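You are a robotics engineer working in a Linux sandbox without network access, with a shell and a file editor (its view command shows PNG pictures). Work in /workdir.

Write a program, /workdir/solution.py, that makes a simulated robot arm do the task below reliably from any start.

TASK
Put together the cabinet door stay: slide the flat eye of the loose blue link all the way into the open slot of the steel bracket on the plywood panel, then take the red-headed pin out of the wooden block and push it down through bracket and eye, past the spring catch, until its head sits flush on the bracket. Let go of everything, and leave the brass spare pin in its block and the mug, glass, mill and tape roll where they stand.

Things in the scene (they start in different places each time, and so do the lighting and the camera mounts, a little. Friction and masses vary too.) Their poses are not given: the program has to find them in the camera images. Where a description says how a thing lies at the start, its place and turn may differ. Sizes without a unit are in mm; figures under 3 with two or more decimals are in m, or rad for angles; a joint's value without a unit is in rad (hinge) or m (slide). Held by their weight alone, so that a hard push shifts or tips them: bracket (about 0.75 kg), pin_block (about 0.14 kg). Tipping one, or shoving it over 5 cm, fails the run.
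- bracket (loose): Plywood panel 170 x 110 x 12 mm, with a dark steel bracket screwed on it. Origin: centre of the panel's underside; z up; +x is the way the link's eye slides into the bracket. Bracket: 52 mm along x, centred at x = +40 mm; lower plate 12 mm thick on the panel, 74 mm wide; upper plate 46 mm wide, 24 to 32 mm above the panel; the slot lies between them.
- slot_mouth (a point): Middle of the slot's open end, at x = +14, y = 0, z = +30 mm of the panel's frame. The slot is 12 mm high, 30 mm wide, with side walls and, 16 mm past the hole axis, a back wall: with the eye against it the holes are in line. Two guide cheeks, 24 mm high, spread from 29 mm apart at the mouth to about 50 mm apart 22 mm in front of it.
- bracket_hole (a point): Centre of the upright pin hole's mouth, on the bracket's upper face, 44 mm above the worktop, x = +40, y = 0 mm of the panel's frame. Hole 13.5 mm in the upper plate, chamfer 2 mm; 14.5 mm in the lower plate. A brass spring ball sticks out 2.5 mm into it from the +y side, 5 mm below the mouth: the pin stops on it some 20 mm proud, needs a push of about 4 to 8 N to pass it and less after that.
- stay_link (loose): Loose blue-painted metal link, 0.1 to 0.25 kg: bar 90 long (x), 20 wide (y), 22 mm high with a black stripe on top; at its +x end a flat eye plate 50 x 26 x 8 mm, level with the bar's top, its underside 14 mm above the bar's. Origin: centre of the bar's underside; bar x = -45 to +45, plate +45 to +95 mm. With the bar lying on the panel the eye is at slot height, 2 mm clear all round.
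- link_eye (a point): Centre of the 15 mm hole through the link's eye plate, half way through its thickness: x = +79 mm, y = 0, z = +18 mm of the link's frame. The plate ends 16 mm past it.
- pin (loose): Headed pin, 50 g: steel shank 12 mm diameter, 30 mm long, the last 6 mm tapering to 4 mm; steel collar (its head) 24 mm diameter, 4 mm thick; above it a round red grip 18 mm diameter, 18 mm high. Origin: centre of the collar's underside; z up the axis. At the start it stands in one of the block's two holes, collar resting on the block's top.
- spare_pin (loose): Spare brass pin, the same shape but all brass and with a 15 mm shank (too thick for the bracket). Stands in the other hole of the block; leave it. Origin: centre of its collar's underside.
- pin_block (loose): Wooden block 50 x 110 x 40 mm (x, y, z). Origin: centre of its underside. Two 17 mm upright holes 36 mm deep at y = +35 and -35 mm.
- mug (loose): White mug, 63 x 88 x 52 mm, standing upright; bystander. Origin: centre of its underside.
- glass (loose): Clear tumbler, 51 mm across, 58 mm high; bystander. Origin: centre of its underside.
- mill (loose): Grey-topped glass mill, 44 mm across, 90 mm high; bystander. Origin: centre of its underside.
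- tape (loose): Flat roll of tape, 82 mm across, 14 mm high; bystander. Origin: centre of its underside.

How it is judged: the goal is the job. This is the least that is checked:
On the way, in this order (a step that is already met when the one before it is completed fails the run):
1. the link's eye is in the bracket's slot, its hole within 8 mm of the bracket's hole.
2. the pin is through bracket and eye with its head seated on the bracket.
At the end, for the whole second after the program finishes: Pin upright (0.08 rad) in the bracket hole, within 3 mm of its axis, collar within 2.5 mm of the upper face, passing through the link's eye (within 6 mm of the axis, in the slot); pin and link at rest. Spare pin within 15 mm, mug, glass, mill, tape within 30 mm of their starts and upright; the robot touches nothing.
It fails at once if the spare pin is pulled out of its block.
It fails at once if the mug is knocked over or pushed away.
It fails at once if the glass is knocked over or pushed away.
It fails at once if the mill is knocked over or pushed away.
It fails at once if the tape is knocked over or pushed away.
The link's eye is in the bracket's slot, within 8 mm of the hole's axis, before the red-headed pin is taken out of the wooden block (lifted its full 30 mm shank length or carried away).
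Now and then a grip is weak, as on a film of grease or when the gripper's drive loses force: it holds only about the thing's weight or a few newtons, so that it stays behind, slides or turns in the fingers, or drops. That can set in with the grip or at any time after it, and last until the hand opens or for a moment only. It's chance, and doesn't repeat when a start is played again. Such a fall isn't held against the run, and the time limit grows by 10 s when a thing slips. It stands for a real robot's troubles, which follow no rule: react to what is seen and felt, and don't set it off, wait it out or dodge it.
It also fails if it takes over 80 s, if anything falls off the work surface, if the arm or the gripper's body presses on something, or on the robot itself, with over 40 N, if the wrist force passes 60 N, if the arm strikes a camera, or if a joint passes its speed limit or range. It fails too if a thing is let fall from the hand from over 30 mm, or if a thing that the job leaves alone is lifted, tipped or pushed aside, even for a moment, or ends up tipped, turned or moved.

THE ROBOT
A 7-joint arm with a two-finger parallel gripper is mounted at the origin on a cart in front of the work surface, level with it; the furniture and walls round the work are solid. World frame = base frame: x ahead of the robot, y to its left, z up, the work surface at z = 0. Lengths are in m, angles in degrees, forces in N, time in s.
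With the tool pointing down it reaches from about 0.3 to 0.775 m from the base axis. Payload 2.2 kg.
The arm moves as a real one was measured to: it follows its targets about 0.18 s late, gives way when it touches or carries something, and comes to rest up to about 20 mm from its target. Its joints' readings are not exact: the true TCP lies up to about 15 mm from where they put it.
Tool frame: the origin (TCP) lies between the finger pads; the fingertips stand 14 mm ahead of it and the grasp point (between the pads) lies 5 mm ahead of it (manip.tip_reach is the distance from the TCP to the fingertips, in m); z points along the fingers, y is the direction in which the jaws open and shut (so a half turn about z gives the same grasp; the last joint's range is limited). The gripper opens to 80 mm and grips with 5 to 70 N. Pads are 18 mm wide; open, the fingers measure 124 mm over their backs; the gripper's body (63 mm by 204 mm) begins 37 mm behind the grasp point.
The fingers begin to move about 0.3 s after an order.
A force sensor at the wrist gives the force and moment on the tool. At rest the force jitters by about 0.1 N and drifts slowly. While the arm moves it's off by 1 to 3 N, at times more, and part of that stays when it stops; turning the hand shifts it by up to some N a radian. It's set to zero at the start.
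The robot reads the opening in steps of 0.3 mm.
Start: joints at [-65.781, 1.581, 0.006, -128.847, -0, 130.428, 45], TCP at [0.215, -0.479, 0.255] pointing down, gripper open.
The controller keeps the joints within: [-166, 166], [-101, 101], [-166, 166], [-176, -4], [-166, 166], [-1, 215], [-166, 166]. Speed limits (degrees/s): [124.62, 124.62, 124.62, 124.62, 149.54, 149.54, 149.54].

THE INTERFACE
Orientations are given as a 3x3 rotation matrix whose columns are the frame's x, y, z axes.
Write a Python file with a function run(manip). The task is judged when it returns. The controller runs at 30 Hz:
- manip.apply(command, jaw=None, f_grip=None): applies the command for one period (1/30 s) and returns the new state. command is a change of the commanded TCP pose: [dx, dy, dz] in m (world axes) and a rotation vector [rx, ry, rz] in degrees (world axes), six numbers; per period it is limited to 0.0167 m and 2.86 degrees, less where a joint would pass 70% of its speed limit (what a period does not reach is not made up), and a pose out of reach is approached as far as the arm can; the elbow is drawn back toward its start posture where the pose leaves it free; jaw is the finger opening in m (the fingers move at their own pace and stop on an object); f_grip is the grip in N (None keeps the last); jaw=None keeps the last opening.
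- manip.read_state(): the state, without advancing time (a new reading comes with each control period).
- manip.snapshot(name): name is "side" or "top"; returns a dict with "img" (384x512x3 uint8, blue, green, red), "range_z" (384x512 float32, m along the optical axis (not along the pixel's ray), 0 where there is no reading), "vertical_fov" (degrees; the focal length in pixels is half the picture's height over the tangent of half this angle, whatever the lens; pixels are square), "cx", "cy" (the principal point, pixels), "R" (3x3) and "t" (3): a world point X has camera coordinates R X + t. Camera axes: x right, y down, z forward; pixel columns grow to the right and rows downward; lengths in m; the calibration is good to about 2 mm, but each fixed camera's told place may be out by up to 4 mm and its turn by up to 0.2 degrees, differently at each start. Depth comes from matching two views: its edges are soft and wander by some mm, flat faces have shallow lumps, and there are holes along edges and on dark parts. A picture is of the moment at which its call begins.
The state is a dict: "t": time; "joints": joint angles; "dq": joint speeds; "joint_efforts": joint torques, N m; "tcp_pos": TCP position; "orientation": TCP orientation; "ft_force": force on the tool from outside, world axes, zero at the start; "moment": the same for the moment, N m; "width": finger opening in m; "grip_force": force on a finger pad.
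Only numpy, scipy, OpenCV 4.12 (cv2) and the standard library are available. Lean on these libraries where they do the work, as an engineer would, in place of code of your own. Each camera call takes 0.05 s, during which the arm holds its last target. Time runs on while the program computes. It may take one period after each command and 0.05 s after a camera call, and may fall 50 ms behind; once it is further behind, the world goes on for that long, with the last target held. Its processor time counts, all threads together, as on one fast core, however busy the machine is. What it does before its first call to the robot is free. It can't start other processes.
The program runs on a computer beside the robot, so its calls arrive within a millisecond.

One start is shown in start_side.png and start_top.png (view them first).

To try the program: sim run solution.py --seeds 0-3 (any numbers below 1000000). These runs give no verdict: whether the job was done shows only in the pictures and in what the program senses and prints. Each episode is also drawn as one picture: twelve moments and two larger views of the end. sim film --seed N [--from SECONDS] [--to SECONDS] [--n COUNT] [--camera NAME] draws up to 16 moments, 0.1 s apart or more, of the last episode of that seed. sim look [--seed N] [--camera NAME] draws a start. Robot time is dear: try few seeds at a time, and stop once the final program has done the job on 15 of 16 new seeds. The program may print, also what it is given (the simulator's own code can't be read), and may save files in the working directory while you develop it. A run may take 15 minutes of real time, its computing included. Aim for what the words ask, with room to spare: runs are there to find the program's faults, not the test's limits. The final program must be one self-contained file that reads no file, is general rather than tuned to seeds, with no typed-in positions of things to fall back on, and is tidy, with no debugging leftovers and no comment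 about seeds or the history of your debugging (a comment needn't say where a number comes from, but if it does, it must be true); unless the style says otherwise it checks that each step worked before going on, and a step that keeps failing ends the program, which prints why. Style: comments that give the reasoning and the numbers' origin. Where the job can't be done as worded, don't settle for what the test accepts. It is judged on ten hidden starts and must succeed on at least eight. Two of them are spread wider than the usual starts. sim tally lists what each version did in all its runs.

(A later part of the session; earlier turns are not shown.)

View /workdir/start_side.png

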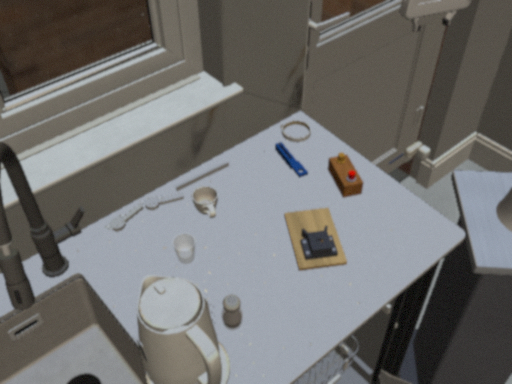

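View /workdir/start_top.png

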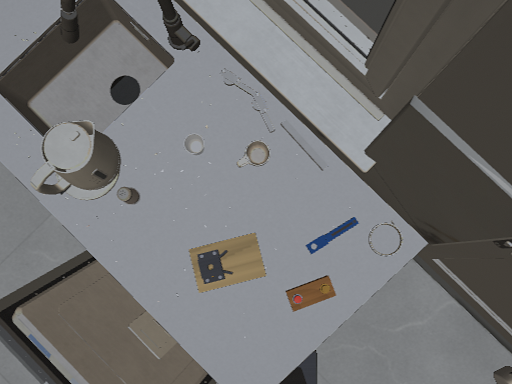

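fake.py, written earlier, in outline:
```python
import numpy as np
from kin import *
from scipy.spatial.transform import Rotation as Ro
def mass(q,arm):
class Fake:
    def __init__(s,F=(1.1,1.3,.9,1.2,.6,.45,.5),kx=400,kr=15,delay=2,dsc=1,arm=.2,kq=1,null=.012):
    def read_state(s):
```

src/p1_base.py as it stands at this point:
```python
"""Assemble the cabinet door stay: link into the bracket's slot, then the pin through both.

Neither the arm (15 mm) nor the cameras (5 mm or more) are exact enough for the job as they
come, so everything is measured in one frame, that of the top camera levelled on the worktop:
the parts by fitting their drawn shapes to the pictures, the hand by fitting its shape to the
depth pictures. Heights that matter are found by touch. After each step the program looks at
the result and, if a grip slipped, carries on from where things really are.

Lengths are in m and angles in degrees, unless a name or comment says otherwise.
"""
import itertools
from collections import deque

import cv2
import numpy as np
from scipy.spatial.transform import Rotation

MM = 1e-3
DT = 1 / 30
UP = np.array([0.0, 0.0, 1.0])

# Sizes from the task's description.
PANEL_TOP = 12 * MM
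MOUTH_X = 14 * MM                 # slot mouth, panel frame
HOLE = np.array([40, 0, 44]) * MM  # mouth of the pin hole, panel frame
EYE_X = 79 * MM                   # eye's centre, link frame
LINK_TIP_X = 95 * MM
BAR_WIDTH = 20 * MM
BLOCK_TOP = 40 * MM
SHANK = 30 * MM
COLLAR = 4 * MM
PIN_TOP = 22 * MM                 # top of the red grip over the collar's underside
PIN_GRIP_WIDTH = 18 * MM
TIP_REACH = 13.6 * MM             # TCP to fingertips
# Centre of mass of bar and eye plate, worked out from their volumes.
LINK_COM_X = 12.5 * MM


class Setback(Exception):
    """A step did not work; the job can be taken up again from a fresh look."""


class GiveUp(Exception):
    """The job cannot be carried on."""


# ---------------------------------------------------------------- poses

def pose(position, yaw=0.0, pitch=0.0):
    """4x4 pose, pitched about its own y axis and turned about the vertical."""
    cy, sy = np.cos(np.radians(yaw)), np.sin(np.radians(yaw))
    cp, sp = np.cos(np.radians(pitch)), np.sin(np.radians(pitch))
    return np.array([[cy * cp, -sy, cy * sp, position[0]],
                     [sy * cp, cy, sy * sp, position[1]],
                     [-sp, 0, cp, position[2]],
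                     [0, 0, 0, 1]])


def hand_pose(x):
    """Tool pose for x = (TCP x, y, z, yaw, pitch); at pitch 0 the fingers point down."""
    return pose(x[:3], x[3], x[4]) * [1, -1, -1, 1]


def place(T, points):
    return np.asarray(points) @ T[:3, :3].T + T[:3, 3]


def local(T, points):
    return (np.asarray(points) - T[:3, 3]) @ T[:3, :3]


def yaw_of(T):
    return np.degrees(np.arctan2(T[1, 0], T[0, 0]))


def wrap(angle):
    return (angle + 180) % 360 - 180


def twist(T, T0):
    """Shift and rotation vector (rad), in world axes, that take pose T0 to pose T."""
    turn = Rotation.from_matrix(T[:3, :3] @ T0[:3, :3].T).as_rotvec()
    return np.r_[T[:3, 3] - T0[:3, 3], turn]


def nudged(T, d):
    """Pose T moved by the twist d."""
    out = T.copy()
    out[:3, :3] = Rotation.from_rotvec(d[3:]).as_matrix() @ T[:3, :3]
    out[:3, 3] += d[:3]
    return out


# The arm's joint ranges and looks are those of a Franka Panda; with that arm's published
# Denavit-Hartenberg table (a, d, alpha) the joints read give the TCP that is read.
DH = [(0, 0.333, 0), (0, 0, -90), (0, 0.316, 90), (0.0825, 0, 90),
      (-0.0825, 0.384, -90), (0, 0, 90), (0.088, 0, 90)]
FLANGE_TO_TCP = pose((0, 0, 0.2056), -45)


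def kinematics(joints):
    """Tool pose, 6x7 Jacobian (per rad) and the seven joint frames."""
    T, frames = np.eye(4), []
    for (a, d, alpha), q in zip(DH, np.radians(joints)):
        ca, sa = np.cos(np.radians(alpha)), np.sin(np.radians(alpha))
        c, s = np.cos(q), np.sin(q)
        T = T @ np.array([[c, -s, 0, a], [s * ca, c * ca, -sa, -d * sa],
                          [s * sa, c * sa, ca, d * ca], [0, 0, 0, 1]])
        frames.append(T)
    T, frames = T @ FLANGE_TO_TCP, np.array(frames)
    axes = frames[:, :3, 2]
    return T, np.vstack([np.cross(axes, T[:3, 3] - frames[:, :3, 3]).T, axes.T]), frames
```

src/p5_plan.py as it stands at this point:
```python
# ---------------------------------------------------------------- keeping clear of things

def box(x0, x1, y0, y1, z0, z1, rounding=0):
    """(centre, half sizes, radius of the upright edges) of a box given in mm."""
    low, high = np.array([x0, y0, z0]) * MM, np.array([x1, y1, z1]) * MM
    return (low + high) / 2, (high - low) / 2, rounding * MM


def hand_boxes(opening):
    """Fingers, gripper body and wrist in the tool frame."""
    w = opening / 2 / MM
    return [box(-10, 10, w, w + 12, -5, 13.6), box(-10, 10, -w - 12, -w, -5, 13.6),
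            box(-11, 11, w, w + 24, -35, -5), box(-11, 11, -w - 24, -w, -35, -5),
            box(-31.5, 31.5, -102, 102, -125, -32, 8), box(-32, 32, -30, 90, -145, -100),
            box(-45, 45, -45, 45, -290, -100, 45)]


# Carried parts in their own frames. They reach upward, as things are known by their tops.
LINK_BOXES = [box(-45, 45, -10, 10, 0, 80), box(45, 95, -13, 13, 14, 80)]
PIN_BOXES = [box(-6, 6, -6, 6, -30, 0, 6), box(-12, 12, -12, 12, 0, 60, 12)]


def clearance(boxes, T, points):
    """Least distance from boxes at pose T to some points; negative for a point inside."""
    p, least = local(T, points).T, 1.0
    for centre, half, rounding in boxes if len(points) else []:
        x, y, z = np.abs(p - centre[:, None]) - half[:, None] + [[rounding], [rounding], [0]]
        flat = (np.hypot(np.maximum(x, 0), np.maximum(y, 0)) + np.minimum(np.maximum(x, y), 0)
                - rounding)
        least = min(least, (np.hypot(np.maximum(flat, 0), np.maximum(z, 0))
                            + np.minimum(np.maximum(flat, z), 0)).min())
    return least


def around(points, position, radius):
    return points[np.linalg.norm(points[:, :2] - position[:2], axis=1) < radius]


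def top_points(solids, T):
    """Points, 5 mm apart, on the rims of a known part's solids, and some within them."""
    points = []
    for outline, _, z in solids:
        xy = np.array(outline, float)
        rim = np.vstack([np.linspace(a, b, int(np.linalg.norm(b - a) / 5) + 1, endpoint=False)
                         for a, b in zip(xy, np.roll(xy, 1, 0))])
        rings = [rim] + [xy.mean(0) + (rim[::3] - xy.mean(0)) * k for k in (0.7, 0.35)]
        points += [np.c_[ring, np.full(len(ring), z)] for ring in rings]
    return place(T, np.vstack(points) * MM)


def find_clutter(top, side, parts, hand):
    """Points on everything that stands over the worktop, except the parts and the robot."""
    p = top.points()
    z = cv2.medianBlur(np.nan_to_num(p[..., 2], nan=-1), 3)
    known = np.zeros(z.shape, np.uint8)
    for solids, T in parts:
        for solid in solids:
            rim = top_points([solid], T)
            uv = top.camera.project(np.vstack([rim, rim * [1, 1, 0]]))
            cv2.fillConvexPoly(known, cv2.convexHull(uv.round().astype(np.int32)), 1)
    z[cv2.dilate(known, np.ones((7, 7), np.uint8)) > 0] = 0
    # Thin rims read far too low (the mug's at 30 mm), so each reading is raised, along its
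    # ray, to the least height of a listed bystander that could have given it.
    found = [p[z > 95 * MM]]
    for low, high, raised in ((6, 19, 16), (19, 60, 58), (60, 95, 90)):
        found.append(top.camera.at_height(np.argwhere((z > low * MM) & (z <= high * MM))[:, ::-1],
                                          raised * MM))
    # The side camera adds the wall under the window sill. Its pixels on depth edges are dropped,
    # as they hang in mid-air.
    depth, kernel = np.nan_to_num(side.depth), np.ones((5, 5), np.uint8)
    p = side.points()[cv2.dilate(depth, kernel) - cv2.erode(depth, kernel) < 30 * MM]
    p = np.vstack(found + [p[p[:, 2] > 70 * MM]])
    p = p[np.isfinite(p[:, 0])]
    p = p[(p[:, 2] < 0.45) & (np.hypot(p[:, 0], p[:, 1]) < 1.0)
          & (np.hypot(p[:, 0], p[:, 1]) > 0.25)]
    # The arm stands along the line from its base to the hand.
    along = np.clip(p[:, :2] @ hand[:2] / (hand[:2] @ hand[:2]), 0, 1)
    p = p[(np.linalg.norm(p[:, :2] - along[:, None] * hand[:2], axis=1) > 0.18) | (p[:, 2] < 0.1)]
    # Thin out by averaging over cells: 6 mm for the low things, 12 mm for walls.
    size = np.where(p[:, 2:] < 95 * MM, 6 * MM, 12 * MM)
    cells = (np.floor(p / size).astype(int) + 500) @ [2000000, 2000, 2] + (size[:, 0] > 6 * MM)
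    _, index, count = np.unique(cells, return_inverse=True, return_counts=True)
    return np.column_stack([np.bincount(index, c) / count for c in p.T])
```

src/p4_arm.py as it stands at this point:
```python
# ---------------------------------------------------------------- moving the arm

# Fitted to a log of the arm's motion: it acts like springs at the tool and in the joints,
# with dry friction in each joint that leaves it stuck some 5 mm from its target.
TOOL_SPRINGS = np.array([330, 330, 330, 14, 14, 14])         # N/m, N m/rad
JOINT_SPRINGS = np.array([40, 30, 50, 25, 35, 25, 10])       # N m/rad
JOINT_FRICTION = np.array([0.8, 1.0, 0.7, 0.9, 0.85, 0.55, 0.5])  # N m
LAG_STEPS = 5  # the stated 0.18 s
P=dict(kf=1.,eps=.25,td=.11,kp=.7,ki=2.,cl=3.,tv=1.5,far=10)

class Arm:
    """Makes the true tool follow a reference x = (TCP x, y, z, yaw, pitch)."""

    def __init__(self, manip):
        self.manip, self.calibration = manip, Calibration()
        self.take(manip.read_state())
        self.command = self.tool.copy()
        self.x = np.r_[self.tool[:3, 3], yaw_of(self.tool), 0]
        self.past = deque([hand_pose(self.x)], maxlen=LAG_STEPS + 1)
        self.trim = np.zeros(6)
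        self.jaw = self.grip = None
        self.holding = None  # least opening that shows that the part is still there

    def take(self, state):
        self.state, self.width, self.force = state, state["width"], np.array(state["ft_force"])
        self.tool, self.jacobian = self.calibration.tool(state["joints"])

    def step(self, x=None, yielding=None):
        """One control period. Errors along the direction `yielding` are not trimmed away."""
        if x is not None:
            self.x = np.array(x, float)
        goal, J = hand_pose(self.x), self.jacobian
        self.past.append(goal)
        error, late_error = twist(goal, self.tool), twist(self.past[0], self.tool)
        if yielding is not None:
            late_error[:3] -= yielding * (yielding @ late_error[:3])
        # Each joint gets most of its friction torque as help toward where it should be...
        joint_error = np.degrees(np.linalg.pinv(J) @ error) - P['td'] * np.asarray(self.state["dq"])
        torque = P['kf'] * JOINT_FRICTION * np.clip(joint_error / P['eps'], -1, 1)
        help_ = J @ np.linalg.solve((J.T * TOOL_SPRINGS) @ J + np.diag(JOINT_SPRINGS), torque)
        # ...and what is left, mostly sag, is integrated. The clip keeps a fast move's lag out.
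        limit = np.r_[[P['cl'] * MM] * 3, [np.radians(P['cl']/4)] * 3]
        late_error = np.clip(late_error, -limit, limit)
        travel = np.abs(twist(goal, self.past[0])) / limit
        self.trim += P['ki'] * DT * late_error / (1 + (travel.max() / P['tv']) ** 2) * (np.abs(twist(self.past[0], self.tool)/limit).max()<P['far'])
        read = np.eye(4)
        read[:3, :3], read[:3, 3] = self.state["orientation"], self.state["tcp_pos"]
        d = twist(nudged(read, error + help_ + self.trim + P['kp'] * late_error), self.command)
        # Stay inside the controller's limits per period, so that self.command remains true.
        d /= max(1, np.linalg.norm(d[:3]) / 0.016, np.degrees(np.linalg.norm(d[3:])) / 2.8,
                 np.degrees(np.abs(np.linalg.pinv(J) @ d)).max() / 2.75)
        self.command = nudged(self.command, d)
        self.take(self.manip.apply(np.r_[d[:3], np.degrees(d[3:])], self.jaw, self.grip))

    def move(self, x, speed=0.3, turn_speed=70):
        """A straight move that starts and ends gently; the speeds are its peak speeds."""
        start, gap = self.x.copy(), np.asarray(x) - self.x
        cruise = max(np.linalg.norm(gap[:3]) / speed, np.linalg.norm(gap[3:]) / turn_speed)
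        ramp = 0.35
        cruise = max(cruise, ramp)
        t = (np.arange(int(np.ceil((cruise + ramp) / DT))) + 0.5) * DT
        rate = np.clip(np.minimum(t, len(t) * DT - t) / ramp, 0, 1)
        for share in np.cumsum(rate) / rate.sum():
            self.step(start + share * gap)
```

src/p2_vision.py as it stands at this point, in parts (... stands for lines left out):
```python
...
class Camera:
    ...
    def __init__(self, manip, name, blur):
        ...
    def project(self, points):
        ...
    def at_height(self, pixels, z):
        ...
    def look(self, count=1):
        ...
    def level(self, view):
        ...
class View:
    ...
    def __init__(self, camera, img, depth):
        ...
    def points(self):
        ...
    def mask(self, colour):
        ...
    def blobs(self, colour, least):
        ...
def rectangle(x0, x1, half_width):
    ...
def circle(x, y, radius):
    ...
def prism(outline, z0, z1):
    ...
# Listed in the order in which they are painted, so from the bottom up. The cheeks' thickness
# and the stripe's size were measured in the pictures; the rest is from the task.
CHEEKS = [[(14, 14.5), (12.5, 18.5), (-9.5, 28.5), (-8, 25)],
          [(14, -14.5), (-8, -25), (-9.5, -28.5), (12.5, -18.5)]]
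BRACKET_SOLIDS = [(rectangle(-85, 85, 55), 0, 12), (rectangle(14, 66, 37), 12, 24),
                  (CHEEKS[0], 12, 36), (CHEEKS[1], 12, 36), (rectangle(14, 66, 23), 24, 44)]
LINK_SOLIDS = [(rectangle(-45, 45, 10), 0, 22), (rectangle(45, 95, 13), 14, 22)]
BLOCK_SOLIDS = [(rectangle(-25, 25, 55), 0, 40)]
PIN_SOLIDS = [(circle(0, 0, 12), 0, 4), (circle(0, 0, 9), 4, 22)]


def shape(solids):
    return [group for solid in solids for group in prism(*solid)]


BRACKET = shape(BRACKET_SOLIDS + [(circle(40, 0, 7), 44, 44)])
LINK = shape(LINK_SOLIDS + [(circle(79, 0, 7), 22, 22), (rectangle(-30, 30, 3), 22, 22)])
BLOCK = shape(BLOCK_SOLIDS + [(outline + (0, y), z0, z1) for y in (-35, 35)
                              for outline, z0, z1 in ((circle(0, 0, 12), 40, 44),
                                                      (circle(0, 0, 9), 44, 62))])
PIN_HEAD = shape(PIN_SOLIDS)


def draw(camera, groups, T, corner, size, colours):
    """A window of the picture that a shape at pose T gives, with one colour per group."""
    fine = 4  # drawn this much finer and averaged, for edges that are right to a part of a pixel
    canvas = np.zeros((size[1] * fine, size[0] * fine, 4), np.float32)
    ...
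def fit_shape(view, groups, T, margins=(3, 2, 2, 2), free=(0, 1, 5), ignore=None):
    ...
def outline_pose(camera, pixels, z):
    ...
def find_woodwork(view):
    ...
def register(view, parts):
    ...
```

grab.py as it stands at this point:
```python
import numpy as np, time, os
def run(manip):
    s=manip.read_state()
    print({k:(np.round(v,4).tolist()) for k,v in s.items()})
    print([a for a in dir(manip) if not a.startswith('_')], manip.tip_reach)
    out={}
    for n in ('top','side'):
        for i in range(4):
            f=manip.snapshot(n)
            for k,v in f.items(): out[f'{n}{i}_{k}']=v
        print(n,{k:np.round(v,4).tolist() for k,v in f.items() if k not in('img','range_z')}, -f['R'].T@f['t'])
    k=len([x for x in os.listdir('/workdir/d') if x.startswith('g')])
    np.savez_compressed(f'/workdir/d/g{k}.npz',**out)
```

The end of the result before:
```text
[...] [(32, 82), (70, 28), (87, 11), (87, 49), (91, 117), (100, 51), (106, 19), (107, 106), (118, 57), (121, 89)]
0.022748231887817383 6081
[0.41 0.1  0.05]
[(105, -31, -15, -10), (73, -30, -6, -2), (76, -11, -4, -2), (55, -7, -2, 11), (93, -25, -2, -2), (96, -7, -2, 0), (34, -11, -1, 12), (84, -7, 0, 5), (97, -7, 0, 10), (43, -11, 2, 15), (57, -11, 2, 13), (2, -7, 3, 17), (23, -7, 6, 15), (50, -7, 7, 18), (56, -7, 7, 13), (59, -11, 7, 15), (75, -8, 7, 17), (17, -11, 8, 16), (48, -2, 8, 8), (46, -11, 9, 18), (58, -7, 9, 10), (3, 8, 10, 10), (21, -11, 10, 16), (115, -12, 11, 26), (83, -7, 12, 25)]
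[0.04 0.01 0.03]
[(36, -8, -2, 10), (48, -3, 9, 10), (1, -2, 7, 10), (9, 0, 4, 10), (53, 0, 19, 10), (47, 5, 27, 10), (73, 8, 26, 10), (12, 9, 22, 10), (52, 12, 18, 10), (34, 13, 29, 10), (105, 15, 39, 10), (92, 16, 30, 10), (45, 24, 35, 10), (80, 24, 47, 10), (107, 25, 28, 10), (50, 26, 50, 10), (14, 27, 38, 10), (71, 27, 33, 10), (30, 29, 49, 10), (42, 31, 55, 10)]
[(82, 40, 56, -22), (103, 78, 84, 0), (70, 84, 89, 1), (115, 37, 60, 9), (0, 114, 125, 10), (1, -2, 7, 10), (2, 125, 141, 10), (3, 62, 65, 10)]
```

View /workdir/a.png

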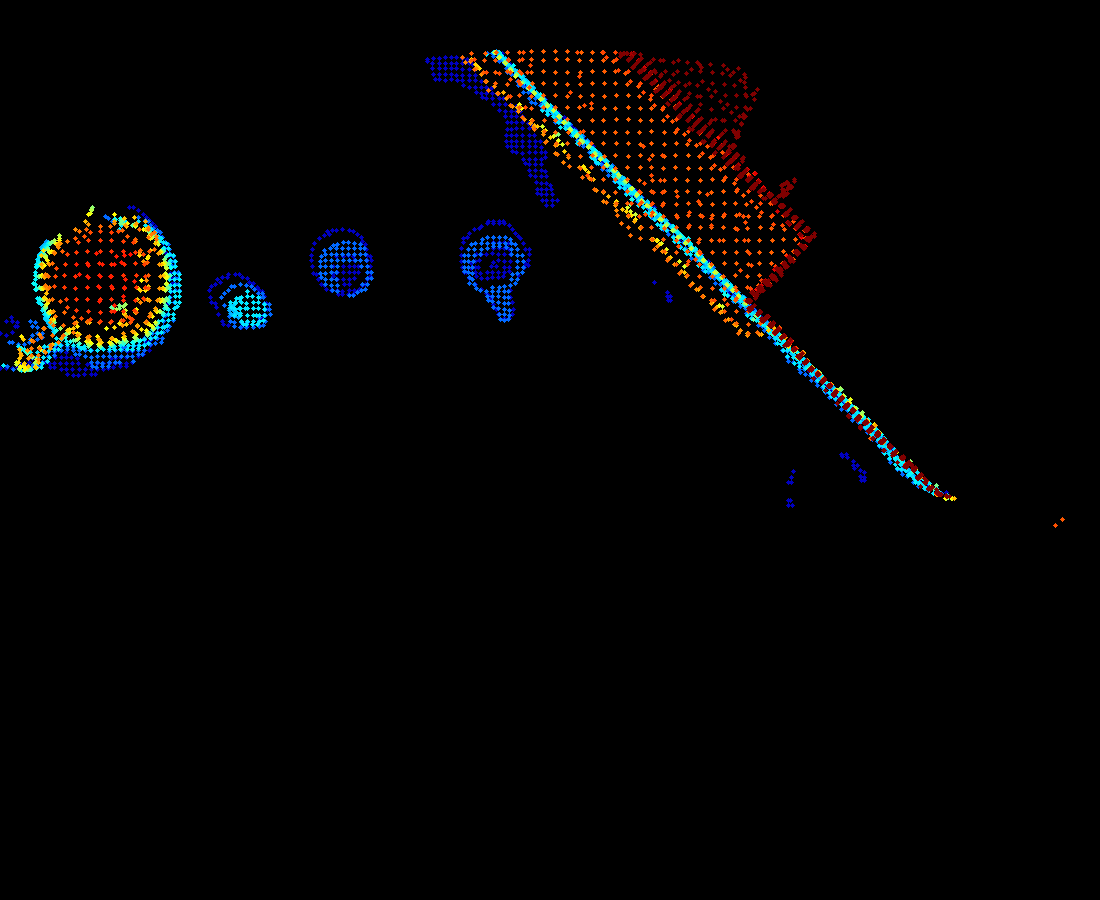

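```bash
cd /workdir; python3 - <<'E'
s=open('src/p1_base.py').read()
a=s.index('def pose(');b=s.index('def place(')
s=s[:a]+'''def pose(position, yaw=0.0, pitch=0.0, roll=0.0):
    """4x4 pose, turned about the vertical, then about its own y and x axes."""
    angles = np.radians([yaw, pitch, roll])
    (cy, cp, cr), (sy, sp, sr) = np.cos(angles), np.sin(angles)
    return np.array([[cy * cp, cy * sp * sr - sy * cr, cy * sp * cr + sy * sr, position[0]],
                     [sy * cp, sy * sp * sr + cy * cr, sy * sp * cr - cy * sr, position[1]],
                     [-sp, cp * sr, cp * cr, position[2]],
                     [0, 0, 0, 1]])


def hand_pose(x):
    """Tool pose for x = (TCP x, y, z, yaw, pitch, roll); untilted, the fingers point down."""
    return pose(x[:3], *x[3:]) * [1, -1, -1, 1]


def shifted(x, shift):
    """Hand coordinates x with the TCP moved."""
    return x + np.r_[shift, 0, 0, 0]


'''+s[b:]
open('src/p1_base.py','w').write(s)

s=open('src/p5_plan.py').read()
s=s.replace("box(-31.5, 31.5, -102, 102, -125, -32, 8), box(-32, 32, -30, 90, -145, -100),","box(-26, 26, -102, 102, -55, -32, 6), box(-31.5, 31.5, -102, 102, -120, -55, 8),\n            box(-32, 32, -30, 90, -145, -100),")
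s=s.replace('''    """Fingers, gripper body and wrist in the tool frame."""''','''    """Fingers, gripper body and wrist in the tool frame.

    Sizes are the task's, and the depth pictures' for the body's slimmer lower part and the wrist.
    """''')
s=s.replace('''    found = [p[z > 95 * MM]]
''','''    found = [p[z > 95 * MM], find_tape(top.camera, z)]
''')
s=s.replace('''def find_clutter(''','''def find_tape(camera, z):
    """Points on the tape roll, whose thin wall shows only as a faint ring in the heights z."""
    r = np.hypot(*np.mgrid[-22:23, -22:23]) * camera.pose[2, 3] / camera.focal / MM
    ring, beside = np.abs(r - 39) < 3, np.abs(np.abs(r - 39) - 10) < 2.5
    kernel = (ring / ring.sum() - beside / beside.sum()).astype(np.float32)
    flat = np.abs(z) < 18 * MM
    score = cv2.filter2D(np.where(flat, z, 0).astype(np.float32), -1, kernel)
    score[cv2.blur(flat.astype(np.float32), (39, 39)) < 0.7] = 0
    centre = camera.at_height(cv2.minMaxLoc(score)[3], 10 * MM)
    return top_points([(circle(0, 0, 43), 0, 16)], pose(centre * [1, 1, 0]))


def find_clutter(''')
s+='''def trajectory(waypoints, speed=0.3):
    """One reference per period along straight legs, with start, corners and end rounded off."""
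    samples = [waypoints[0]]
    for a, b in zip(waypoints, waypoints[1:]):
        # Up and down is where things are near, so that goes at half speed. 70 degrees/s leaves
        # the follower room within the controller's 86.
        time = max(np.linalg.norm((b - a)[:3] * [1, 1, 2]) / speed, np.linalg.norm((b - a)[3:]) / 70)
        samples += list(np.linspace(a, b, int(np.ceil(time / DT)) + 1)[1:])
    padded = np.pad(samples, ((9, 9), (0, 0)), mode="edge")
    return np.lib.stride_tricks.sliding_window_view(padded, 10, axis=0).mean(2)[1:]


def toward_base(x, distance):
    return shifted(x, np.r_[-distance * x[:2] / np.linalg.norm(x[:2]), 0])


def room(x, points, opening, load=None):
    """Clearance of the hand at x, and of its load: (boxes, their pose in the tool frame)."""
    T, points = hand_pose(x), around(points, x, 0.22)
    least = clearance(hand_boxes(opening), T, points)
    return min(least, clearance(load[0], T @ load[1], points)) if load else least


def plan_route(start, goal, points, opening, load=None, margin=14 * MM):
    """The first of some ever more roundabout routes that keeps the margin, else the best."""
    ends = [(x, room(x, points, opening, load)) for x in (start, goal)]
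    detours = sorted(itertools.product((0, 0.02, 0.045, 0.08), (0, 0.06, 0.13), (0, 0.06, 0.13)),
                     key=lambda d: 3 * d[0] + d[1] + d[2])
    best, best_spare = None, -np.inf
    for rise, back_first, back_last in detours:
        first, last = start.copy(), goal.copy()
        if rise:
            level = min(start[2], goal[2]) + rise
            first[2], last[2] = max(first[2], level), max(last[2], level)
        path = trajectory([start, first, toward_base(first, back_first),
                           toward_base(last, back_last), last, goal])
        spare = np.inf
        for x in path[::2]:
            # Close to a tight end it is enough that the room grows on the way out of it.
            wanted = min([margin] + [c - 1 * MM + 0.1 * np.linalg.norm((x - end)[:3])
                                     for end, c in ends])
            spare = min(spare, room(x, points, opening, load) - wanted)
            if spare <= min(best_spare, 0):
                break
        if spare >= 0:
            return path
        if spare > best_spare:
            best, best_spare = path, spare
    return best


def within_wrist_range(x):
    """x with its yaw wound so that the last joint can reach it, or None.

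    With the hand down that joint stands at 45 + bearing - yaw, and may go to +-166.
    """
    middle = 45 + np.degrees(np.arctan2(x[1], x[0]))
    turn = wrap(x[3] - middle)
    return np.r_[x[:3], middle + turn, x[4:]] if abs(turn) < 158 else None


def hand_at(part, grasp):
    """Hand coordinates for a grasp, given as hand coordinates in a level part's frame."""
    return np.r_[place(part, grasp[:3]), yaw_of(part) + grasp[3], grasp[4:]]


def half_turn(grasp):
    """The same grasp with the fingers swapped."""
    return np.r_[grasp[:3], grasp[3] + 180, -grasp[4:]]


def best_of(options, clearance_of, enough=10 * MM):
    """The (cost, option) pair's option with the most mm of clearance less cost, and its clearance.

    Clearance beyond `enough` earns nothing, so the search can stop early in an open place.
    """
    best, best_room, best_score = None, -np.inf, -np.inf
    for cost, option in sorted(options, key=lambda pair: pair[0]):
        if enough / MM - cost <= best_score:
            break
        free = clearance_of(option)
        if min(free, enough) / MM - cost > best_score:
            best, best_room, best_score = option, free, min(free, enough) / MM - cost
    return best, best_room


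HOVER = 28 * MM  # the fingertips then clear the link, and a carried link the bracket, by 10 mm


def link_grasps(sideways=(0, -10, 10, -22, 22), rolls=(0,), skews=(0,)):
    """(cost, grasp) pairs for the link's bar; the costs, in mm of clearance, are a judgement.

    Best is the centre of mass with the fingertips 5 mm over the support. To miss a neighbour the
    hand may go along the bar, higher, or lean; or stand aside, so that closing pulls the link over.
    """
    for along, aside, gap, pitch, roll, skew in itertools.product(
            (12, 0, 25, -18, 36, -34), sideways, (5, 10), (0, -20, 20), rolls, skews):
        cost = (abs(along - 12) / 20 + abs(aside) / 12 + (gap - 5) / 6 + abs(pitch) / 10
                + abs(roll) / 6 + abs(skew) / 8)
        lowest_corner = (TIP_REACH / MM * np.cos(np.radians(pitch))
                         + 9 * np.sin(np.radians(abs(pitch)))
                         + (25 + abs(aside)) * np.sin(np.radians(abs(roll))) / 2)
        yield cost, np.r_[np.array([along, aside, gap + lowest_corner]) * MM, skew, pitch, roll]


def opening_for(grasp):
    """Finger opening that leaves 10 mm beside the bar, as far as the gripper's 80 mm allow."""
    return min(BAR_WIDTH + 2 * abs(grasp[1]) + 20 * MM + abs(grasp[3]) * 0.5 * MM, 80 * MM)


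def centred(grasp):
    """The grasp once the closing fingers have pulled the bar between them."""
    return np.r_[grasp[0], 0, grasp[2], 180 * round(grasp[3] / 180), grasp[4:]]


def pick_room(link, grasp, points):
    x = hand_at(link, grasp)
    return min(room(shifted(x, up * UP), points, opening_for(grasp)) for up in (0, HOVER))


ENTRY_TIP_X = 7 * MM  # between the cheeks and short of the mouth; the link's weight is on the panel
HOME_TIP_X = HOLE[0] + LINK_TIP_X - EYE_X


def link_on_panel(panel, tip_x, slant=0.0):
    """The link on its way in, its tip at tip_x. A slant is taken out before the slot would jam."""
    slant *= np.clip((34 * MM - tip_x) / (18 * MM), 0, 1)
    return panel @ pose((tip_x, 0, PANEL_TOP), slant) @ pose((-LINK_TIP_X, 0, 0))


def plan_entry(panel, points):
    """The slant at which to lay the link down so that its overhanging tail misses things."""
    points = around(points[points[:, 2] > PANEL_TOP + 2 * MM], place(panel, (-0.11, 0, 0)), 0.1)
    return best_of(((abs(slant) / 4, slant) for slant in (0, -5, 5, -10, 10, -15, 15)),
                   lambda slant: min(clearance(LINK_BOXES, link_on_panel(panel, x * MM, slant), points)
                                     for x in (ENTRY_TIP_X / MM, 16, 22, 28, 34)))


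'''
open('src/p5_plan.py','w').write(s)

s=open('src/p4_arm.py').read()
s=s[:s.index('P=dict')]+'''

class Arm:
    """Makes the true tool follow a reference x = (TCP x, y, z, yaw, pitch, roll)."""

    def __init__(self, manip):
        self.manip, self.calibration = manip, Calibration()
        self.sense(manip.read_state())
        self.command = self.tool.copy()
        self.x = np.r_[self.position, yaw_of(self.tool), 0, 0]
        self.past = deque([hand_pose(self.x)], maxlen=LAG_STEPS + 1)
        self.trim = np.zeros(6)
        self.jaw, self.grip = self.width, 40.0
        self.held = None  # (name, width) of the part between the fingers

    def sense(self, state):
        self.state, self.width, self.force = state, state["width"], np.array(state["ft_force"])
        self.tool, self.jacobian = self.calibration.tool(state["joints"])
        self.position = self.tool[:3, 3]

    def step(self, x=None, pushing=None):
        """One control period. `pushing` is the direction in which a contact is expected.

        The gains were tuned on a model of the arm fitted to the same log as the springs.
        """
        if x is not None:
            self.x = np.array(x, float)
        goal, J = hand_pose(self.x), self.jacobian
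        self.past.append(goal)
        error, late_error = twist(goal, self.tool), twist(self.past[0], self.tool)
        torque = np.zeros(7)
        if pushing is not None:
            # A lead beyond 3 mm is turned into a pure force, which does not bend the arm aside.
            lead = max(pushing @ error[:3] - 3 * MM, 0)
            error[:3] -= lead * pushing
            late_error[:3] -= pushing * (pushing @ late_error[:3])
            torque += J[:3].T @ pushing * lead * PUSH_STIFFNESS
        # Each joint is helped over its friction toward where it should be...
        joint_error = np.degrees(np.linalg.pinv(J) @ error) - 0.08 * np.asarray(self.state["dq"])
        torque += 1.1 * JOINT_FRICTION * np.clip(joint_error / 0.25, -1, 1)
        assist = J @ np.linalg.solve((J.T * TOOL_SPRINGS) @ J + np.diag(JOINT_SPRINGS), torque)
        # ...and what is left, mostly sag, is integrated, but not a fast move's lag.
        band = np.r_[[3 * MM] * 3, [np.radians(0.75)] * 3]
        late_error = np.clip(late_error, -band, band)
        haste = (np.abs(twist(goal, self.past[0])) / band).max() / 2
        self.trim = np.clip(self.trim + 3 * DT * late_error / (1 + haste ** 2), -8 * band, 8 * band)
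        read = np.eye(4)
        read[:3, :3], read[:3, 3] = self.state["orientation"], self.state["tcp_pos"]
        d = twist(nudged(read, error + assist + self.trim + 0.5 * late_error), self.command)
        # Stay inside the controller's limits per period, so that self.command remains true.
        d /= max(1, np.linalg.norm(d[:3]) / 0.016, np.degrees(np.linalg.norm(d[3:])) / 2.8,
                 np.degrees(np.abs(np.linalg.pinv(J) @ d)).max() / 2.75)
        self.command = nudged(self.command, d)
        self.sense(self.manip.apply(np.r_[d[:3], np.degrees(d[3:])], self.jaw, self.grip))
        if self.held and self.width < self.held[1] - 6 * MM:
            name, self.held = self.held[0], None
            raise Setback(f"the {name} slipped out of the fingers")

    def wait(self, seconds):
        for _ in range(round(seconds / DT)):
            self.step()

    def settle(self, within=1.2 * MM, timeout=1.2):
        """Wait until the hand stands still on its reference; 0.3 degrees counts as 1 mm."""
        for _ in range(round(timeout / DT)):
            error = twist(hand_pose(self.x), self.tool) * [1, 1, 1, 0.19, 0.19, 0.19]
            speed = np.linalg.norm(self.jacobian[:3] @ np.radians(self.state["dq"]))
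            if np.abs(error).max() < within and speed < 5 * within:
                return
            self.step()

    def follow(self, path):
        """Run along a path through free space, and draw back if something is hit."""
        zero = self.force
        for i, x in enumerate(path):
            self.step(x)
            if np.linalg.norm(self.force - zero) > 15:
                for back in trajectory([x, path[max(i - 12, 0)]]):
                    self.step(back)
                raise Setback("the hand bumped into something")

    def move(self, x, speed=0.2):
        self.follow(trajectory([self.x, x], speed))

    def stop_here(self, direction):
        """Take back the lead that the reference has over the hand in a direction."""
        self.x = shifted(self.x, -direction * (direction @ (self.x[:3] - self.position)))

    def lower(self, z, slow_from, limit=3.0):
        """Go down to height z; True if something pushed back with `limit` N on the way.

        The last stretch is slow, as 20 mm/s onto the worktop already gave a 12 N knock.
        """
        zero, patience = self.force[2], 12
        while patience:
            speed = 0.05 if self.x[2] > slow_from else 0.018
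            self.step(shifted(self.x, -UP * min(speed * DT, self.x[2] - z)), -UP)
            if self.force[2] - zero > limit:
                self.stop_here(UP)
                return True
            if self.position[2] < z + 0.7 * MM:
                break
            patience -= self.x[2] < z + 0.1 * MM
        return False

    def fingers(self, opening, force=None):
        """Order an opening and wait until the fingers are there or have stopped on something."""
        self.jaw, self.grip, self.held = opening, force or self.grip, None
        widths = []
        while len(widths) < 2 / DT and abs(self.width - opening) > 1.5 * MM:
            self.step()
            widths.append(self.width)
            # They start 0.3 s after the order.
            if len(widths) > 0.45 / DT and np.ptp(widths[-4:]) < 0.4 * MM:
                break


'''
s=s.replace("LAG_STEPS = 5  # the stated 0.18 s\n","LAG_STEPS = 5  # the stated 0.18 s\nPUSH_STIFFNESS = 700  # N/m, about what those springs give at the TCP\n")
open('src/p4_arm.py','w').write(s)
E
cat > src/p6_job.py <<'E'
# ---------------------------------------------------------------- the job

LINK_GRIP, PIN_GRIP = 50.0, 40.0  # N
TRIES = 4


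class Job:
    def __init__(self, manip):
        self.manip = manip
        # The blur, in pixels, is that at which drawn parts match each camera's pictures best.
        self.top, self.side = Camera(manip, "top", 0.3), Camera(manip, "side", 1.0)
        above, self.empty = self.top.look(4), self.side.look(3)
        self.top.level(above)
        self.side.level(self.empty)
        self.panel = self.block = None
        self.locate(above)
        register(self.empty, [(BRACKET, self.panel), (BLOCK, self.block), (LINK, self.link)])
        self.arm = Arm(manip)
        self.clutter = find_clutter(above, self.empty,
                                    [(BRACKET_SOLIDS, self.panel), (LINK_SOLIDS, self.link),
                                     (BLOCK_WITH_PINS, self.block)], self.arm.position)
        self.calibrated = False

    def say(self, text):
        print(f"{self.arm.state['t']:5.1f} s: {text}")

    # ------------------------------------------------------------ looking

    def locate(self, above):
        """Find all the parts in a view from the top camera that the arm is out of."""
        panel, block = find_woodwork(above)
        self.panel = self.panel if panel is None else panel
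        self.block = self.block if block is None else block
        if self.panel is None or self.block is None:
            raise GiveUp("the panel or the pin block is not in sight")
        self.link = find_link(above, self.panel)
        self.pin = find_pin(above, self.panel, self.block)

    def look_again(self):
        """Take the hand out of the top camera's way and find everything afresh."""
        arm = self.arm
        arm.move(shifted(arm.x, UP * np.clip(0.09 - arm.x[2], 0, HOVER)))
        # Near the base and to the right, where it came from, the arm hides none of the worktop.
        aside = np.array([0.27, -0.25, 0.16, np.clip(arm.x[3], -100, 135), 0, 0])
        self.travel(aside)
        arm.settle(10 * MM)
        self.empty = self.side.look(2)
        self.locate(self.top.look(3))

    def obstacles(self, panel=True, link=True):
        points = [self.clutter, top_points(BLOCK_WITH_PINS, self.block)]
        points += [top_points(BRACKET_SOLIDS, self.panel)] if panel else []
        points += [top_points(LINK_SOLIDS, self.link)] if link else []
        return np.vstack(points)

    def sight_hand(self):
        """Correct the arm's calibration where it stands; returns the side view used."""
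        arm, calibration = self.arm, self.arm.calibration
        arm.settle(3 * MM)
        above, joints_above = self.top.look(), self.manip.read_state()["joints"]
        view, joints = self.side.look(), self.manip.read_state()["joints"]
        calibration.loosen()
        cap = see_cap(above, calibration.tool(joints_above)[0])
        calibration.update(joints_above, cap)
        fingers = body = []
        # Beyond 55 degrees from broadside the body hides the fingers.
        if facing(self.side, arm.tool) > 0.57:
            if not arm.held:
                fingers = see_fingers(view, self.empty, calibration.tool(joints)[0], arm.width)
                calibration.update(joints, fingers)
            body = see_body(view, calibration.tool(joints)[0])
            calibration.update(joints, body)
        self.calibrated |= bool(cap and (fingers or body))
        arm.sense(self.manip.read_state())
        DBG('sight', *[np.array([s[2] for s in k]) * 1e3 for k in (cap, fingers, body)], twist(arm.tool, kinematics(joints)[0]) * [1e3, 1e3, 1e3, 57, 57, 57])
        return view

    def calibrate_near(self, goal):
        """First sighting of the hand: on the way to `goal`, but clear by more than its error."""
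        points = self.obstacles()
        broadside = 90 if goal[3] > -10 else -90
        yaw = np.clip(goal[3], broadside - 35, broadside + 35)
        stops = [((back + 2 * up) / 0.02,
                  toward_base(np.r_[goal[:2], 0.11 + up, yaw, 0, 0], back))
                 for back in (0, 0.04, 0.08, 0.12, 0.16) for up in (0, 0.03)]
        stop, _ = best_of(stops, lambda x: room(x, points, self.arm.jaw), 32 * MM)
        for _ in range(TRIES):
            self.travel(stop, margin=32 * MM)
            self.sight_hand()
            if self.calibrated:
                return
            stop = shifted(np.r_[stop[:3], broadside, 0, 0], 0.3 * (self.panel[:3, 3] - stop[:3]) * [1, 1, 0])
        raise GiveUp("the cameras do not make out the hand")

    def travel(self, goal, load=None, margin=14 * MM):
        arm = self.arm
        points = self.obstacles(link=not (load and load[0] is LINK_BOXES))
        opening = arm.width if load else max(arm.width, arm.jaw)
        arm.follow(plan_route(arm.x, goal, points, opening, load, margin))

    # ------------------------------------------------------------ the link

    def link_tip(self):
        return local(self.panel, place(self.link, (LINK_TIP_X, 0, 0)))

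    def link_is_home(self):
        # The pin's taper draws the eye into line from up to 5.5 mm; this leaves a margin.
        return np.linalg.norm(self.link_tip() - (HOME_TIP_X, 0, PANEL_TOP)) < 3 * MM

    def link_is_started(self):
        """Whether the link lies on the panel with its eye between the cheeks or in the slot."""
        tip = self.link_tip()
        return (0 < tip[0] < HOME_TIP_X + 5 * MM and abs(tip[1]) < 9 * MM and tip[2] > 6 * MM
                and abs(wrap(yaw_of(self.link) - yaw_of(self.panel))) < 20)

    def slide_room(self, grasp, points, start_x, slant):
        return min(room(hand_at(link_on_panel(self.panel, x, slant), centred(grasp)), points, 30 * MM)
                   for x in np.linspace(start_x, HOME_TIP_X, 3))

    def orient(self, grasp, poses):
        """Of a grasp and its half turn, the one that the wrist reaches at all poses soonest."""
        choices = []
        for g in (grasp, half_turn(grasp)):
            xs = [within_wrist_range(hand_at(T, g)) for T in poses]
            if all(x is not None for x in xs):
                choices.append((np.abs(np.diff([self.arm.x[3]] + [x[3] for x in xs])).sum(), g))
        return min(choices, key=lambda choice: choice[0])[1] if choices else None

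    def fit_link(self):
        if self.link_is_started():
            slant = wrap(yaw_of(self.link) - yaw_of(self.panel))
            grasp = self.take_link(self.slide_grasp(slant, [self.link]))
        else:
            slant, grasp = self.bring_link()
        self.slide_link(grasp, slant)

    def bring_link(self):
        """Carry the link to the panel and lay it down before the slot; returns slant and grasp."""
        slant, tail_room = plan_entry(self.panel, self.obstacles(panel=False, link=False))
        entry = link_on_panel(self.panel, ENTRY_TIP_X, slant)
        points = self.obstacles(link=False)
        near_link, near_entry = (around(points, T[:3, 3], 0.2) for T in (self.link, entry))
        for _ in range(2):
            grasp, free = best_of(link_grasps(), lambda g: min(
                pick_room(self.link, g, near_link),
                room(hand_at(entry, centred(g)), near_entry, 30 * MM)))
            oriented = self.orient(grasp, [self.link, entry])
            DBG('plan', grasp * [1e3, 1e3, 1e3, 1, 1, 1], free * 1e3, slant, tail_room * 1e3, oriented is not None)
            if free > 4 * MM and oriented is not None:
                break
            self.restage_link()
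            near_link = around(points, self.link[:3, 3], 0.2)
        else:
            raise Setback("no grasp takes the link to the panel")
        grasp = self.take_link(oriented)
        self.carry_link(grasp, entry)
        grasp = self.check_link_in_hand(grasp, entry)
        self.lay_link_down(grasp, entry)
        return slant, grasp

    def take_link(self, grasp):
        """Grip the link where it lies; returns the grasp that was really got."""
        arm = self.arm
        goal = within_wrist_range(hand_at(self.link, grasp))
        arm.jaw = opening_for(grasp - [0, 0, 0, centred(grasp)[3], 0, 0])
        if not self.calibrated:
            self.calibrate_near(goal)
        self.travel(shifted(goal, HOVER * UP))
        self.sight_hand()
        arm.settle(1.5 * MM)
        if arm.lower(goal[2], slow_from=goal[2] + 3 * MM) and arm.position[2] > goal[2] + 5 * MM:
            raise Setback("the hand was stopped on its way down to the link")
        self.close_on_link()
        along, _, height = local(self.link, arm.position)
        return centred(np.r_[along, 0, height, grasp[3:]])

    def close_on_link(self):
        arm = self.arm
        arm.fingers(0, LINK_GRIP)
        DBG('closed', arm.width * 1e3, arm.state['grip_force'])
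        if not BAR_WIDTH - 3 * MM < arm.width < BAR_WIDTH + 9 * MM:
            raise Setback(f"the fingers closed to {arm.width / MM:.0f} mm, not on the link's bar")
        arm.held = ("link", arm.width)

    def carry_link(self, grasp, target):
        arm = self.arm
        arm.move(shifted(arm.x, HOVER * UP))
        goal = within_wrist_range(hand_at(target, grasp))
        self.travel(shifted(goal, HOVER * UP), (LINK_BOXES, np.linalg.inv(hand_pose(grasp))))

    def check_link_in_hand(self, grasp, target):
        """Look whether the carried link has moved in the fingers; returns the grasp as it is."""
        arm = self.arm
        view = self.sight_hand()
        expected = arm.tool @ np.linalg.inv(hand_pose(grasp))
        seen, misfit = see_link(view, expected, arm.tool, arm.width)
        shift = local(expected, place(seen, (EYE_X, 0, 0))) - (EYE_X, 0, 0)
        DBG('inhand', shift * 1e3, wrap(yaw_of(seen) - yaw_of(expected)), misfit)
        return grasp

    def lay_link_down(self, grasp, target):
        arm = self.arm
        goal = within_wrist_range(hand_at(target, grasp))
        arm.move(np.r_[goal[:2], arm.x[2], goal[3:]])
        arm.settle()
        touched = arm.lower(goal[2] - 6 * MM, slow_from=goal[2] + 5 * MM)
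        DBG('laid', touched, (arm.position - goal[:3]) * 1e3)

    def slide_grasp(self, slant, poses):
        points = around(self.obstacles(link=False), self.panel[:3, 3], 0.28)
        grasp, _ = best_of(link_grasps(sideways=(0,)), lambda g: min(
            self.slide_room(g, points, self.link_tip()[0], slant), pick_room(self.link, g, points)))
        return self.orient(grasp, poses)

    def slide_link(self, grasp, slant):
        arm = self.arm
        expected = arm.tool @ np.linalg.inv(hand_pose(grasp))
        self.link = pose(np.r_[expected[:2, 3], PANEL_TOP], yaw_of(expected))
        for cam in (self.top, self.side):
            seen, misfit = see_link(cam.look(), self.link, arm.tool, arm.width)
            DBG('onpanel', (local(self.link, place(seen, (EYE_X, 0, 0))) - (EYE_X, 0, 0)) * 1e3, wrap(yaw_of(seen) - yaw_of(expected)), misfit)
        tip, aside = self.link_tip()[0], 0.0
        forward, left = self.panel[:3, 0], self.panel[:3, 1]
        zero, z, yaw = arm.force, arm.position[2], arm.x[3]
        for i in range(200):
            tip = min(tip + 0.025 * DT, HOME_TIP_X + 8 * MM)
            force = arm.force - zero
            aside += 1.5 * MM * DT * soft(force @ left, 1.0)
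            x = shifted(hand_at(link_on_panel(self.panel, tip, slant), grasp), aside * left)
            x[2], x[3] = z, yaw + wrap(x[3] - yaw)
            arm.step(x, forward)
            self.link = arm.tool @ np.linalg.inv(hand_pose(grasp))
            if i % 5 == 0: DBG(' slide', self.link_tip() * 1e3, force @ self.panel[:3, :3])
            if (arm.force - zero) @ forward < -4 or self.link_tip()[0] > HOME_TIP_X + 2.5 * MM:
                break
        DBG('slid', self.link_tip() * 1e3, (arm.force - zero) @ self.panel[:3, :3])
        arm.stop_here(forward)
        arm.fingers(32 * MM)
        arm.move(shifted(arm.x, HOVER * UP))
        self.link = link_on_panel(self.panel, HOME_TIP_X)

    def restage_link(self):
        raise GiveUp("restage")

    # ------------------------------------------------------------ the pin

    def pin_grasps(self, position, points, opening):
        """Best hand coordinates for the upright pin with its origin at `position`."""
        toward = self.side.pose[:2, 3] - position[:2]
        broadside = np.degrees(np.arctan2(toward[1], toward[0]))
        options = []
        for side, turn in itertools.product((0, 180), range(-90, 90, 15)):
            x = within_wrist_range(np.r_[position + PIN_GRASP * UP, broadside + side + turn, 0, 0])
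            if x is not None:
                options.append((abs(turn) / 12 + abs(x[3] - self.arm.x[3]) / 60, x))
        return best_of(options, lambda x: min(room(shifted(x, up * UP), points, opening)
                                              for up in (0, 0.04)), 12 * MM)[0]

    def fit_pin(self):
        arm = self.arm
        goal = self.pin_grasps(self.pin[:3, 3], self.clutter, 38 * MM)
        arm.jaw = 38 * MM
        self.travel(shifted(goal, HOVER * UP))
        view = self.sight_hand()
        for v in (view, self.top.look()):
            panel, misfit = fit_shape(v, BRACKET, self.panel, (5, 4, 3, 2, 2), ignore=v.mask("blue"))
            DBG('panel', (place(panel, HOLE) - place(self.panel, HOLE)) * 1e3, yaw_of(panel) - yaw_of(self.panel), misfit)
            if v is view:
                new = panel
            link = see_link_in_slot(v, panel)
            DBG('link', None if link is None else local(panel, place(link, (LINK_TIP_X, 0, 0))) * 1e3)
        self.panel = new
        arm.settle(1 * MM)
        arm.lower(goal[2], slow_from=goal[2] + 3 * MM)
        arm.settle(1 * MM, 0.4)
        arm.fingers(0, PIN_GRIP)
        DBG('closed', arm.width * 1e3, arm.state['grip_force'], (arm.position - goal[:3]) * 1e3)
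        arm.held = ("pin", arm.width)
        in_hand = np.linalg.inv(arm.tool) @ self.pin
        in_hand[1, 3] = 0
        DBG('pin seen', see_pin(self.side.look(2), self.pin) * 1e3)
        arm.move(shifted(arm.x, (SHANK + 14 * MM) * UP))
        hole = place(self.panel, HOLE)
        goal = self.pin_grasps(hole, self.clutter, 38 * MM)
        goal = shifted(goal, hole - (hand_pose(goal) @ in_hand)[:3, 3])
        self.travel(shifted(goal, (SHANK + 10 * MM) * UP), (PIN_BOXES, in_hand))
        view = self.sight_hand()
        DBG('pin seen', see_pin(view, arm.tool @ in_hand) * 1e3)
        arm.settle(0.8 * MM)
        zero = arm.force
        for i in range(200):
            force = arm.force - zero
            proud = (arm.tool @ in_hand)[2, 3] - hole[2]
            if i % 4 == 0: DBG(' push', ((arm.tool @ in_hand)[:3, 3] - hole) * 1e3, force)
            if force[2] > (6 if proud > SHANK - 5 * MM else 16):
                break
            arm.step(shifted(arm.x, np.r_[1.5 * MM * DT * soft(force[:2], 1.0), -0.025 * DT]), -UP)
        DBG('pushed', ((arm.tool @ in_hand)[:3, 3] - hole) * 1e3, force)
        arm.stop_here(UP)
        arm.fingers(38 * MM)
        arm.move(shifted(arm.x, 0.05 * UP))
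        view = self.sight_hand()
        DBG('pin seen', see_pin(view, pose(hole)) * 1e3)
        self.look_again()
        DBG('final', local(self.panel, self.pin[:3, 3]) * 1e3, self.link_tip() * 1e3)

    def run(self):
        self.fit_link()
        self.fit_pin()


PIN_GRASP = COLLAR + 2.5 * MM + TIP_REACH


def soft(force, dead_band):
    """A force less the part of it that may be the sensor's error."""
    return force - np.clip(force, -dead_band, dead_band)


def run(manip):
    try:
        Job(manip).run()
    except (GiveUp, Setback) as reason:
        print(f"Stopped: {reason}.")
E
cat > src/p3b_parts.py <<'E'
# ---------------------------------------------------------------- seeing link and pin

def covered(camera, groups, T):
    """Mask of the pixels that a shape covers."""
    mask = np.zeros(camera.rays.shape[:2], np.uint8)
    for corners, _ in itertools.chain(*groups):
        cv2.fillConvexPoly(mask, camera.project(place(T, corners)).round().astype(np.int32), 1)
    return mask > 0


def see_link(view, expected, tool, width):
    """The link in the hand, taken to be level at its expected height: pose and misfit."""
    plate = shape(LINK_SOLIDS[1:] + [(circle(79, 0, 7), 22, 22)])
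    return fit_shape(view, plate, expected, (5, 4, 3, 2, 2), free=(0, 1),
                     ignore=covered(view.camera, shape(BRACKET_SOLIDS[:0]), expected))


def see_link_in_slot(view, panel):
    """The link's pose from its bar alone, if that lies before the slot; else None."""
    camera = view.camera
    blue = local(panel, camera.at_height(np.argwhere(view.mask("blue"))[:, ::-1], PANEL_TOP + 22 * MM))
    blue = blue[(np.abs(blue[:, 1]) < 30 * MM) & (np.abs(blue[:, 0] + 60 * MM) < 80 * MM)]
    if len(blue) < 60:
        return None
    # Both cameras see the top edge of the tail as the blue patch's far end.
    tail = np.percentile(blue[:, 0], 1)
    DBG('tail', tail * 1e3)
    link = panel @ pose((tail + 45 * MM, 0, PANEL_TOP))
    link, misfit = fit_shape(view, LINK, link, ignore=covered(camera, shape(BRACKET_SOLIDS[1:]), panel))
    return link if np.isfinite(misfit) else None


def find_link(view, panel):
    """The link's pose, on the worktop or on the panel."""
    camera = view.camera
    blobs = view.blobs("blue", 25)
    if not blobs:
        raise GiveUp("the link is not in sight")
    # Glare on the black stripe can split the patch, so all blue patches count.
    pixels = np.vstack([pixels for pixels, _ in blobs])
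    middle = local(panel, camera.at_height(pixels.mean(0), 30 * MM))
    support = PANEL_TOP if abs(middle[0]) < 100 * MM and abs(middle[1]) < 55 * MM else 0
    T, length, _ = outline_pose(camera, pixels, support + 20 * MM)
    T[2, 3] = support
    hidden = covered(camera, shape(BRACKET_SOLIDS[1:]), panel)
    # Which end is the tail is settled by which way round the drawing fits better.
    fits = [fit_shape(view, LINK, T @ pose((0, 0, 0), turn) @ pose((45 * MM - length / 2, 0, 0)),
                      ignore=hidden) for turn in (0, 180)]
    return min(fits, key=lambda fit: fit[1])[0]


def see_pin(view, expected):
    """How far the pin's red grip is seen from its expected place, across the line of sight."""
    camera = view.camera
    centre = place(expected, (0, 0, (COLLAR + PIN_TOP) / 2))
    b, g, r = cv2.split(view.img / camera.white)
    # Redness as a share of the brightness is the same on the lit top and the shaded side.
    pixels = np.argwhere((r - 2 * g + b > 0.35 * r) & (r - g > 0.15))[:, ::-1]
    pixels = pixels[np.linalg.norm(pixels - camera.project(centre), axis=1) < 20]
    if len(pixels) < 15:
        return np.full(3, np.nan)
    scale = local(camera.pose, centre)[2] / camera.focal
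    return np.r_[(pixels.mean(0) - camera.project(centre)) * scale, len(pixels) * scale ** 2 * 1e3]


def find_pin(view, panel, block):
    blobs = view.blobs("red", 12)
    if not blobs:
        raise GiveUp("the red pin is not in sight")
    pixels, height = blobs[0]
    T = pose(view.camera.at_height(pixels.mean(0), BLOCK_TOP + PIN_TOP) - PIN_TOP * UP)
    return fit_shape(view, PIN_HEAD, T, free=(0, 1))[0]


E
python3 - <<'E'
s=open('/workdir/src/p2_vision.py').read()
a=s.index('BLOCK_SOLIDS =');b=s.index('PIN_SOLIDS =')
s=s[:a]+'''BLOCK_WITH_PINS = [(rectangle(-25, 25, 55), 0, 40)] + [
    (circle(0, y, radius), z0, z1) for y in (-35, 35) for radius, z0, z1 in ((12, 40, 44), (9, 44, 62))]
'''+s[b:]
a=s.index('BLOCK = shape(');b=s.index('PIN_HEAD =')
s=s[:a]+'BLOCK = shape(BLOCK_WITH_PINS)\n'+s[b:]
open('/workdir/src/p2_vision.py','w').write(s)
E
cat > src/z_dev.py <<'E'


import pickle, os, traceback
np.set_printoptions(precision=1, suppress=True, linewidth=200)
_M = []
def DBG(*a):
    print(f"{_M[0].read_state()['t']:.2f}" if _M else '', *[round(float(x), 1) if isinstance(x, (float, np.floating)) else x for x in a])
class Rec:
    def __init__(s, m): s.m = m; s.log = []; s.shots = []; s.tip_reach = m.tip_reach
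    def read_state(s): return s.m.read_state()
    def apply(s, c, jaw=None, f=None):
        r = s.m.apply(c, jaw, f); s.log.append(dict(r, c=c, jaw=jaw, f=f)); return r
    def snapshot(s, n):
        r = s.m.snapshot(n); s.shots.append((n, s.m.read_state(), r)); return r
_run = run
def run(m):
    r = Rec(m); _M[:] = [m]
    try: _run(r)
    except Exception: traceback.print_exc()
    k = len([x for x in os.listdir('/workdir/d') if x.startswith('r') and x.endswith('_0.pkl')])
    print('END', round(m.read_state()['t'], 1), 'rec', k)
    for n, s, f in r.shots: f['range_z'] = (np.minimum(f['range_z'], 6) * 1e4).astype(np.uint16)
    for i in range(0, len(r.shots), 50): pickle.dump((r.log, r.shots[i:i + 50]), open(f'/workdir/d/r{k}_{i // 50}.pkl', 'wb'))
E
cat > mk.sh <<'E'
cd /workdir; cat src/p1_*.py src/p2_*.py src/p3_*.py src/p3b_*.py src/p4_*.py src/p5_*.py src/p6_*.py src/z_dev.py > sol_dev.py
E
sh mk.sh; df -h /workdir | tail -1
cat > t6.py <<'E'
# dry run of the logic against the offline arm and frozen pictures
import pickle,sol_dev as S,numpy as np,time
from fake import Fake
log,shots=pickle.load(open('d/e1b.pkl','rb'))
class M(Fake):
    i=0;w=.08
    def snapshot(s,n): s.i+=1;return shots[0][n][s.i%3]
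    def apply(s,c,jaw=None,f=None): s.w=max(jaw,.02);return Fake.apply(s,c)
    def read_state(s): return dict(Fake.read_state(s),width=s.w)
m=M(F=[.78,.98,.68,.89,.86,.56,.52],kx=330,kr=14,arm=.09);S._M[:]=[m]
t=time.time();j=S.Job(m);print(time.time()-t);c=j.clutter;print('tape',c[(c[:,2]<.02)&(c[:,1]<-.2)&(c[:,0]<.6)].mean(0)*1e3);j.calibrated=True;j.run()
E
OMP_NUM_THREADS=1 python3 t6.py 2>&1 | grep -v '  '
```

```text
/dev/vda        252G  2.6G   79G   4% /
0.43309879302978516
Traceback (most recent call last):
sol_dev.GiveUp: restage
```

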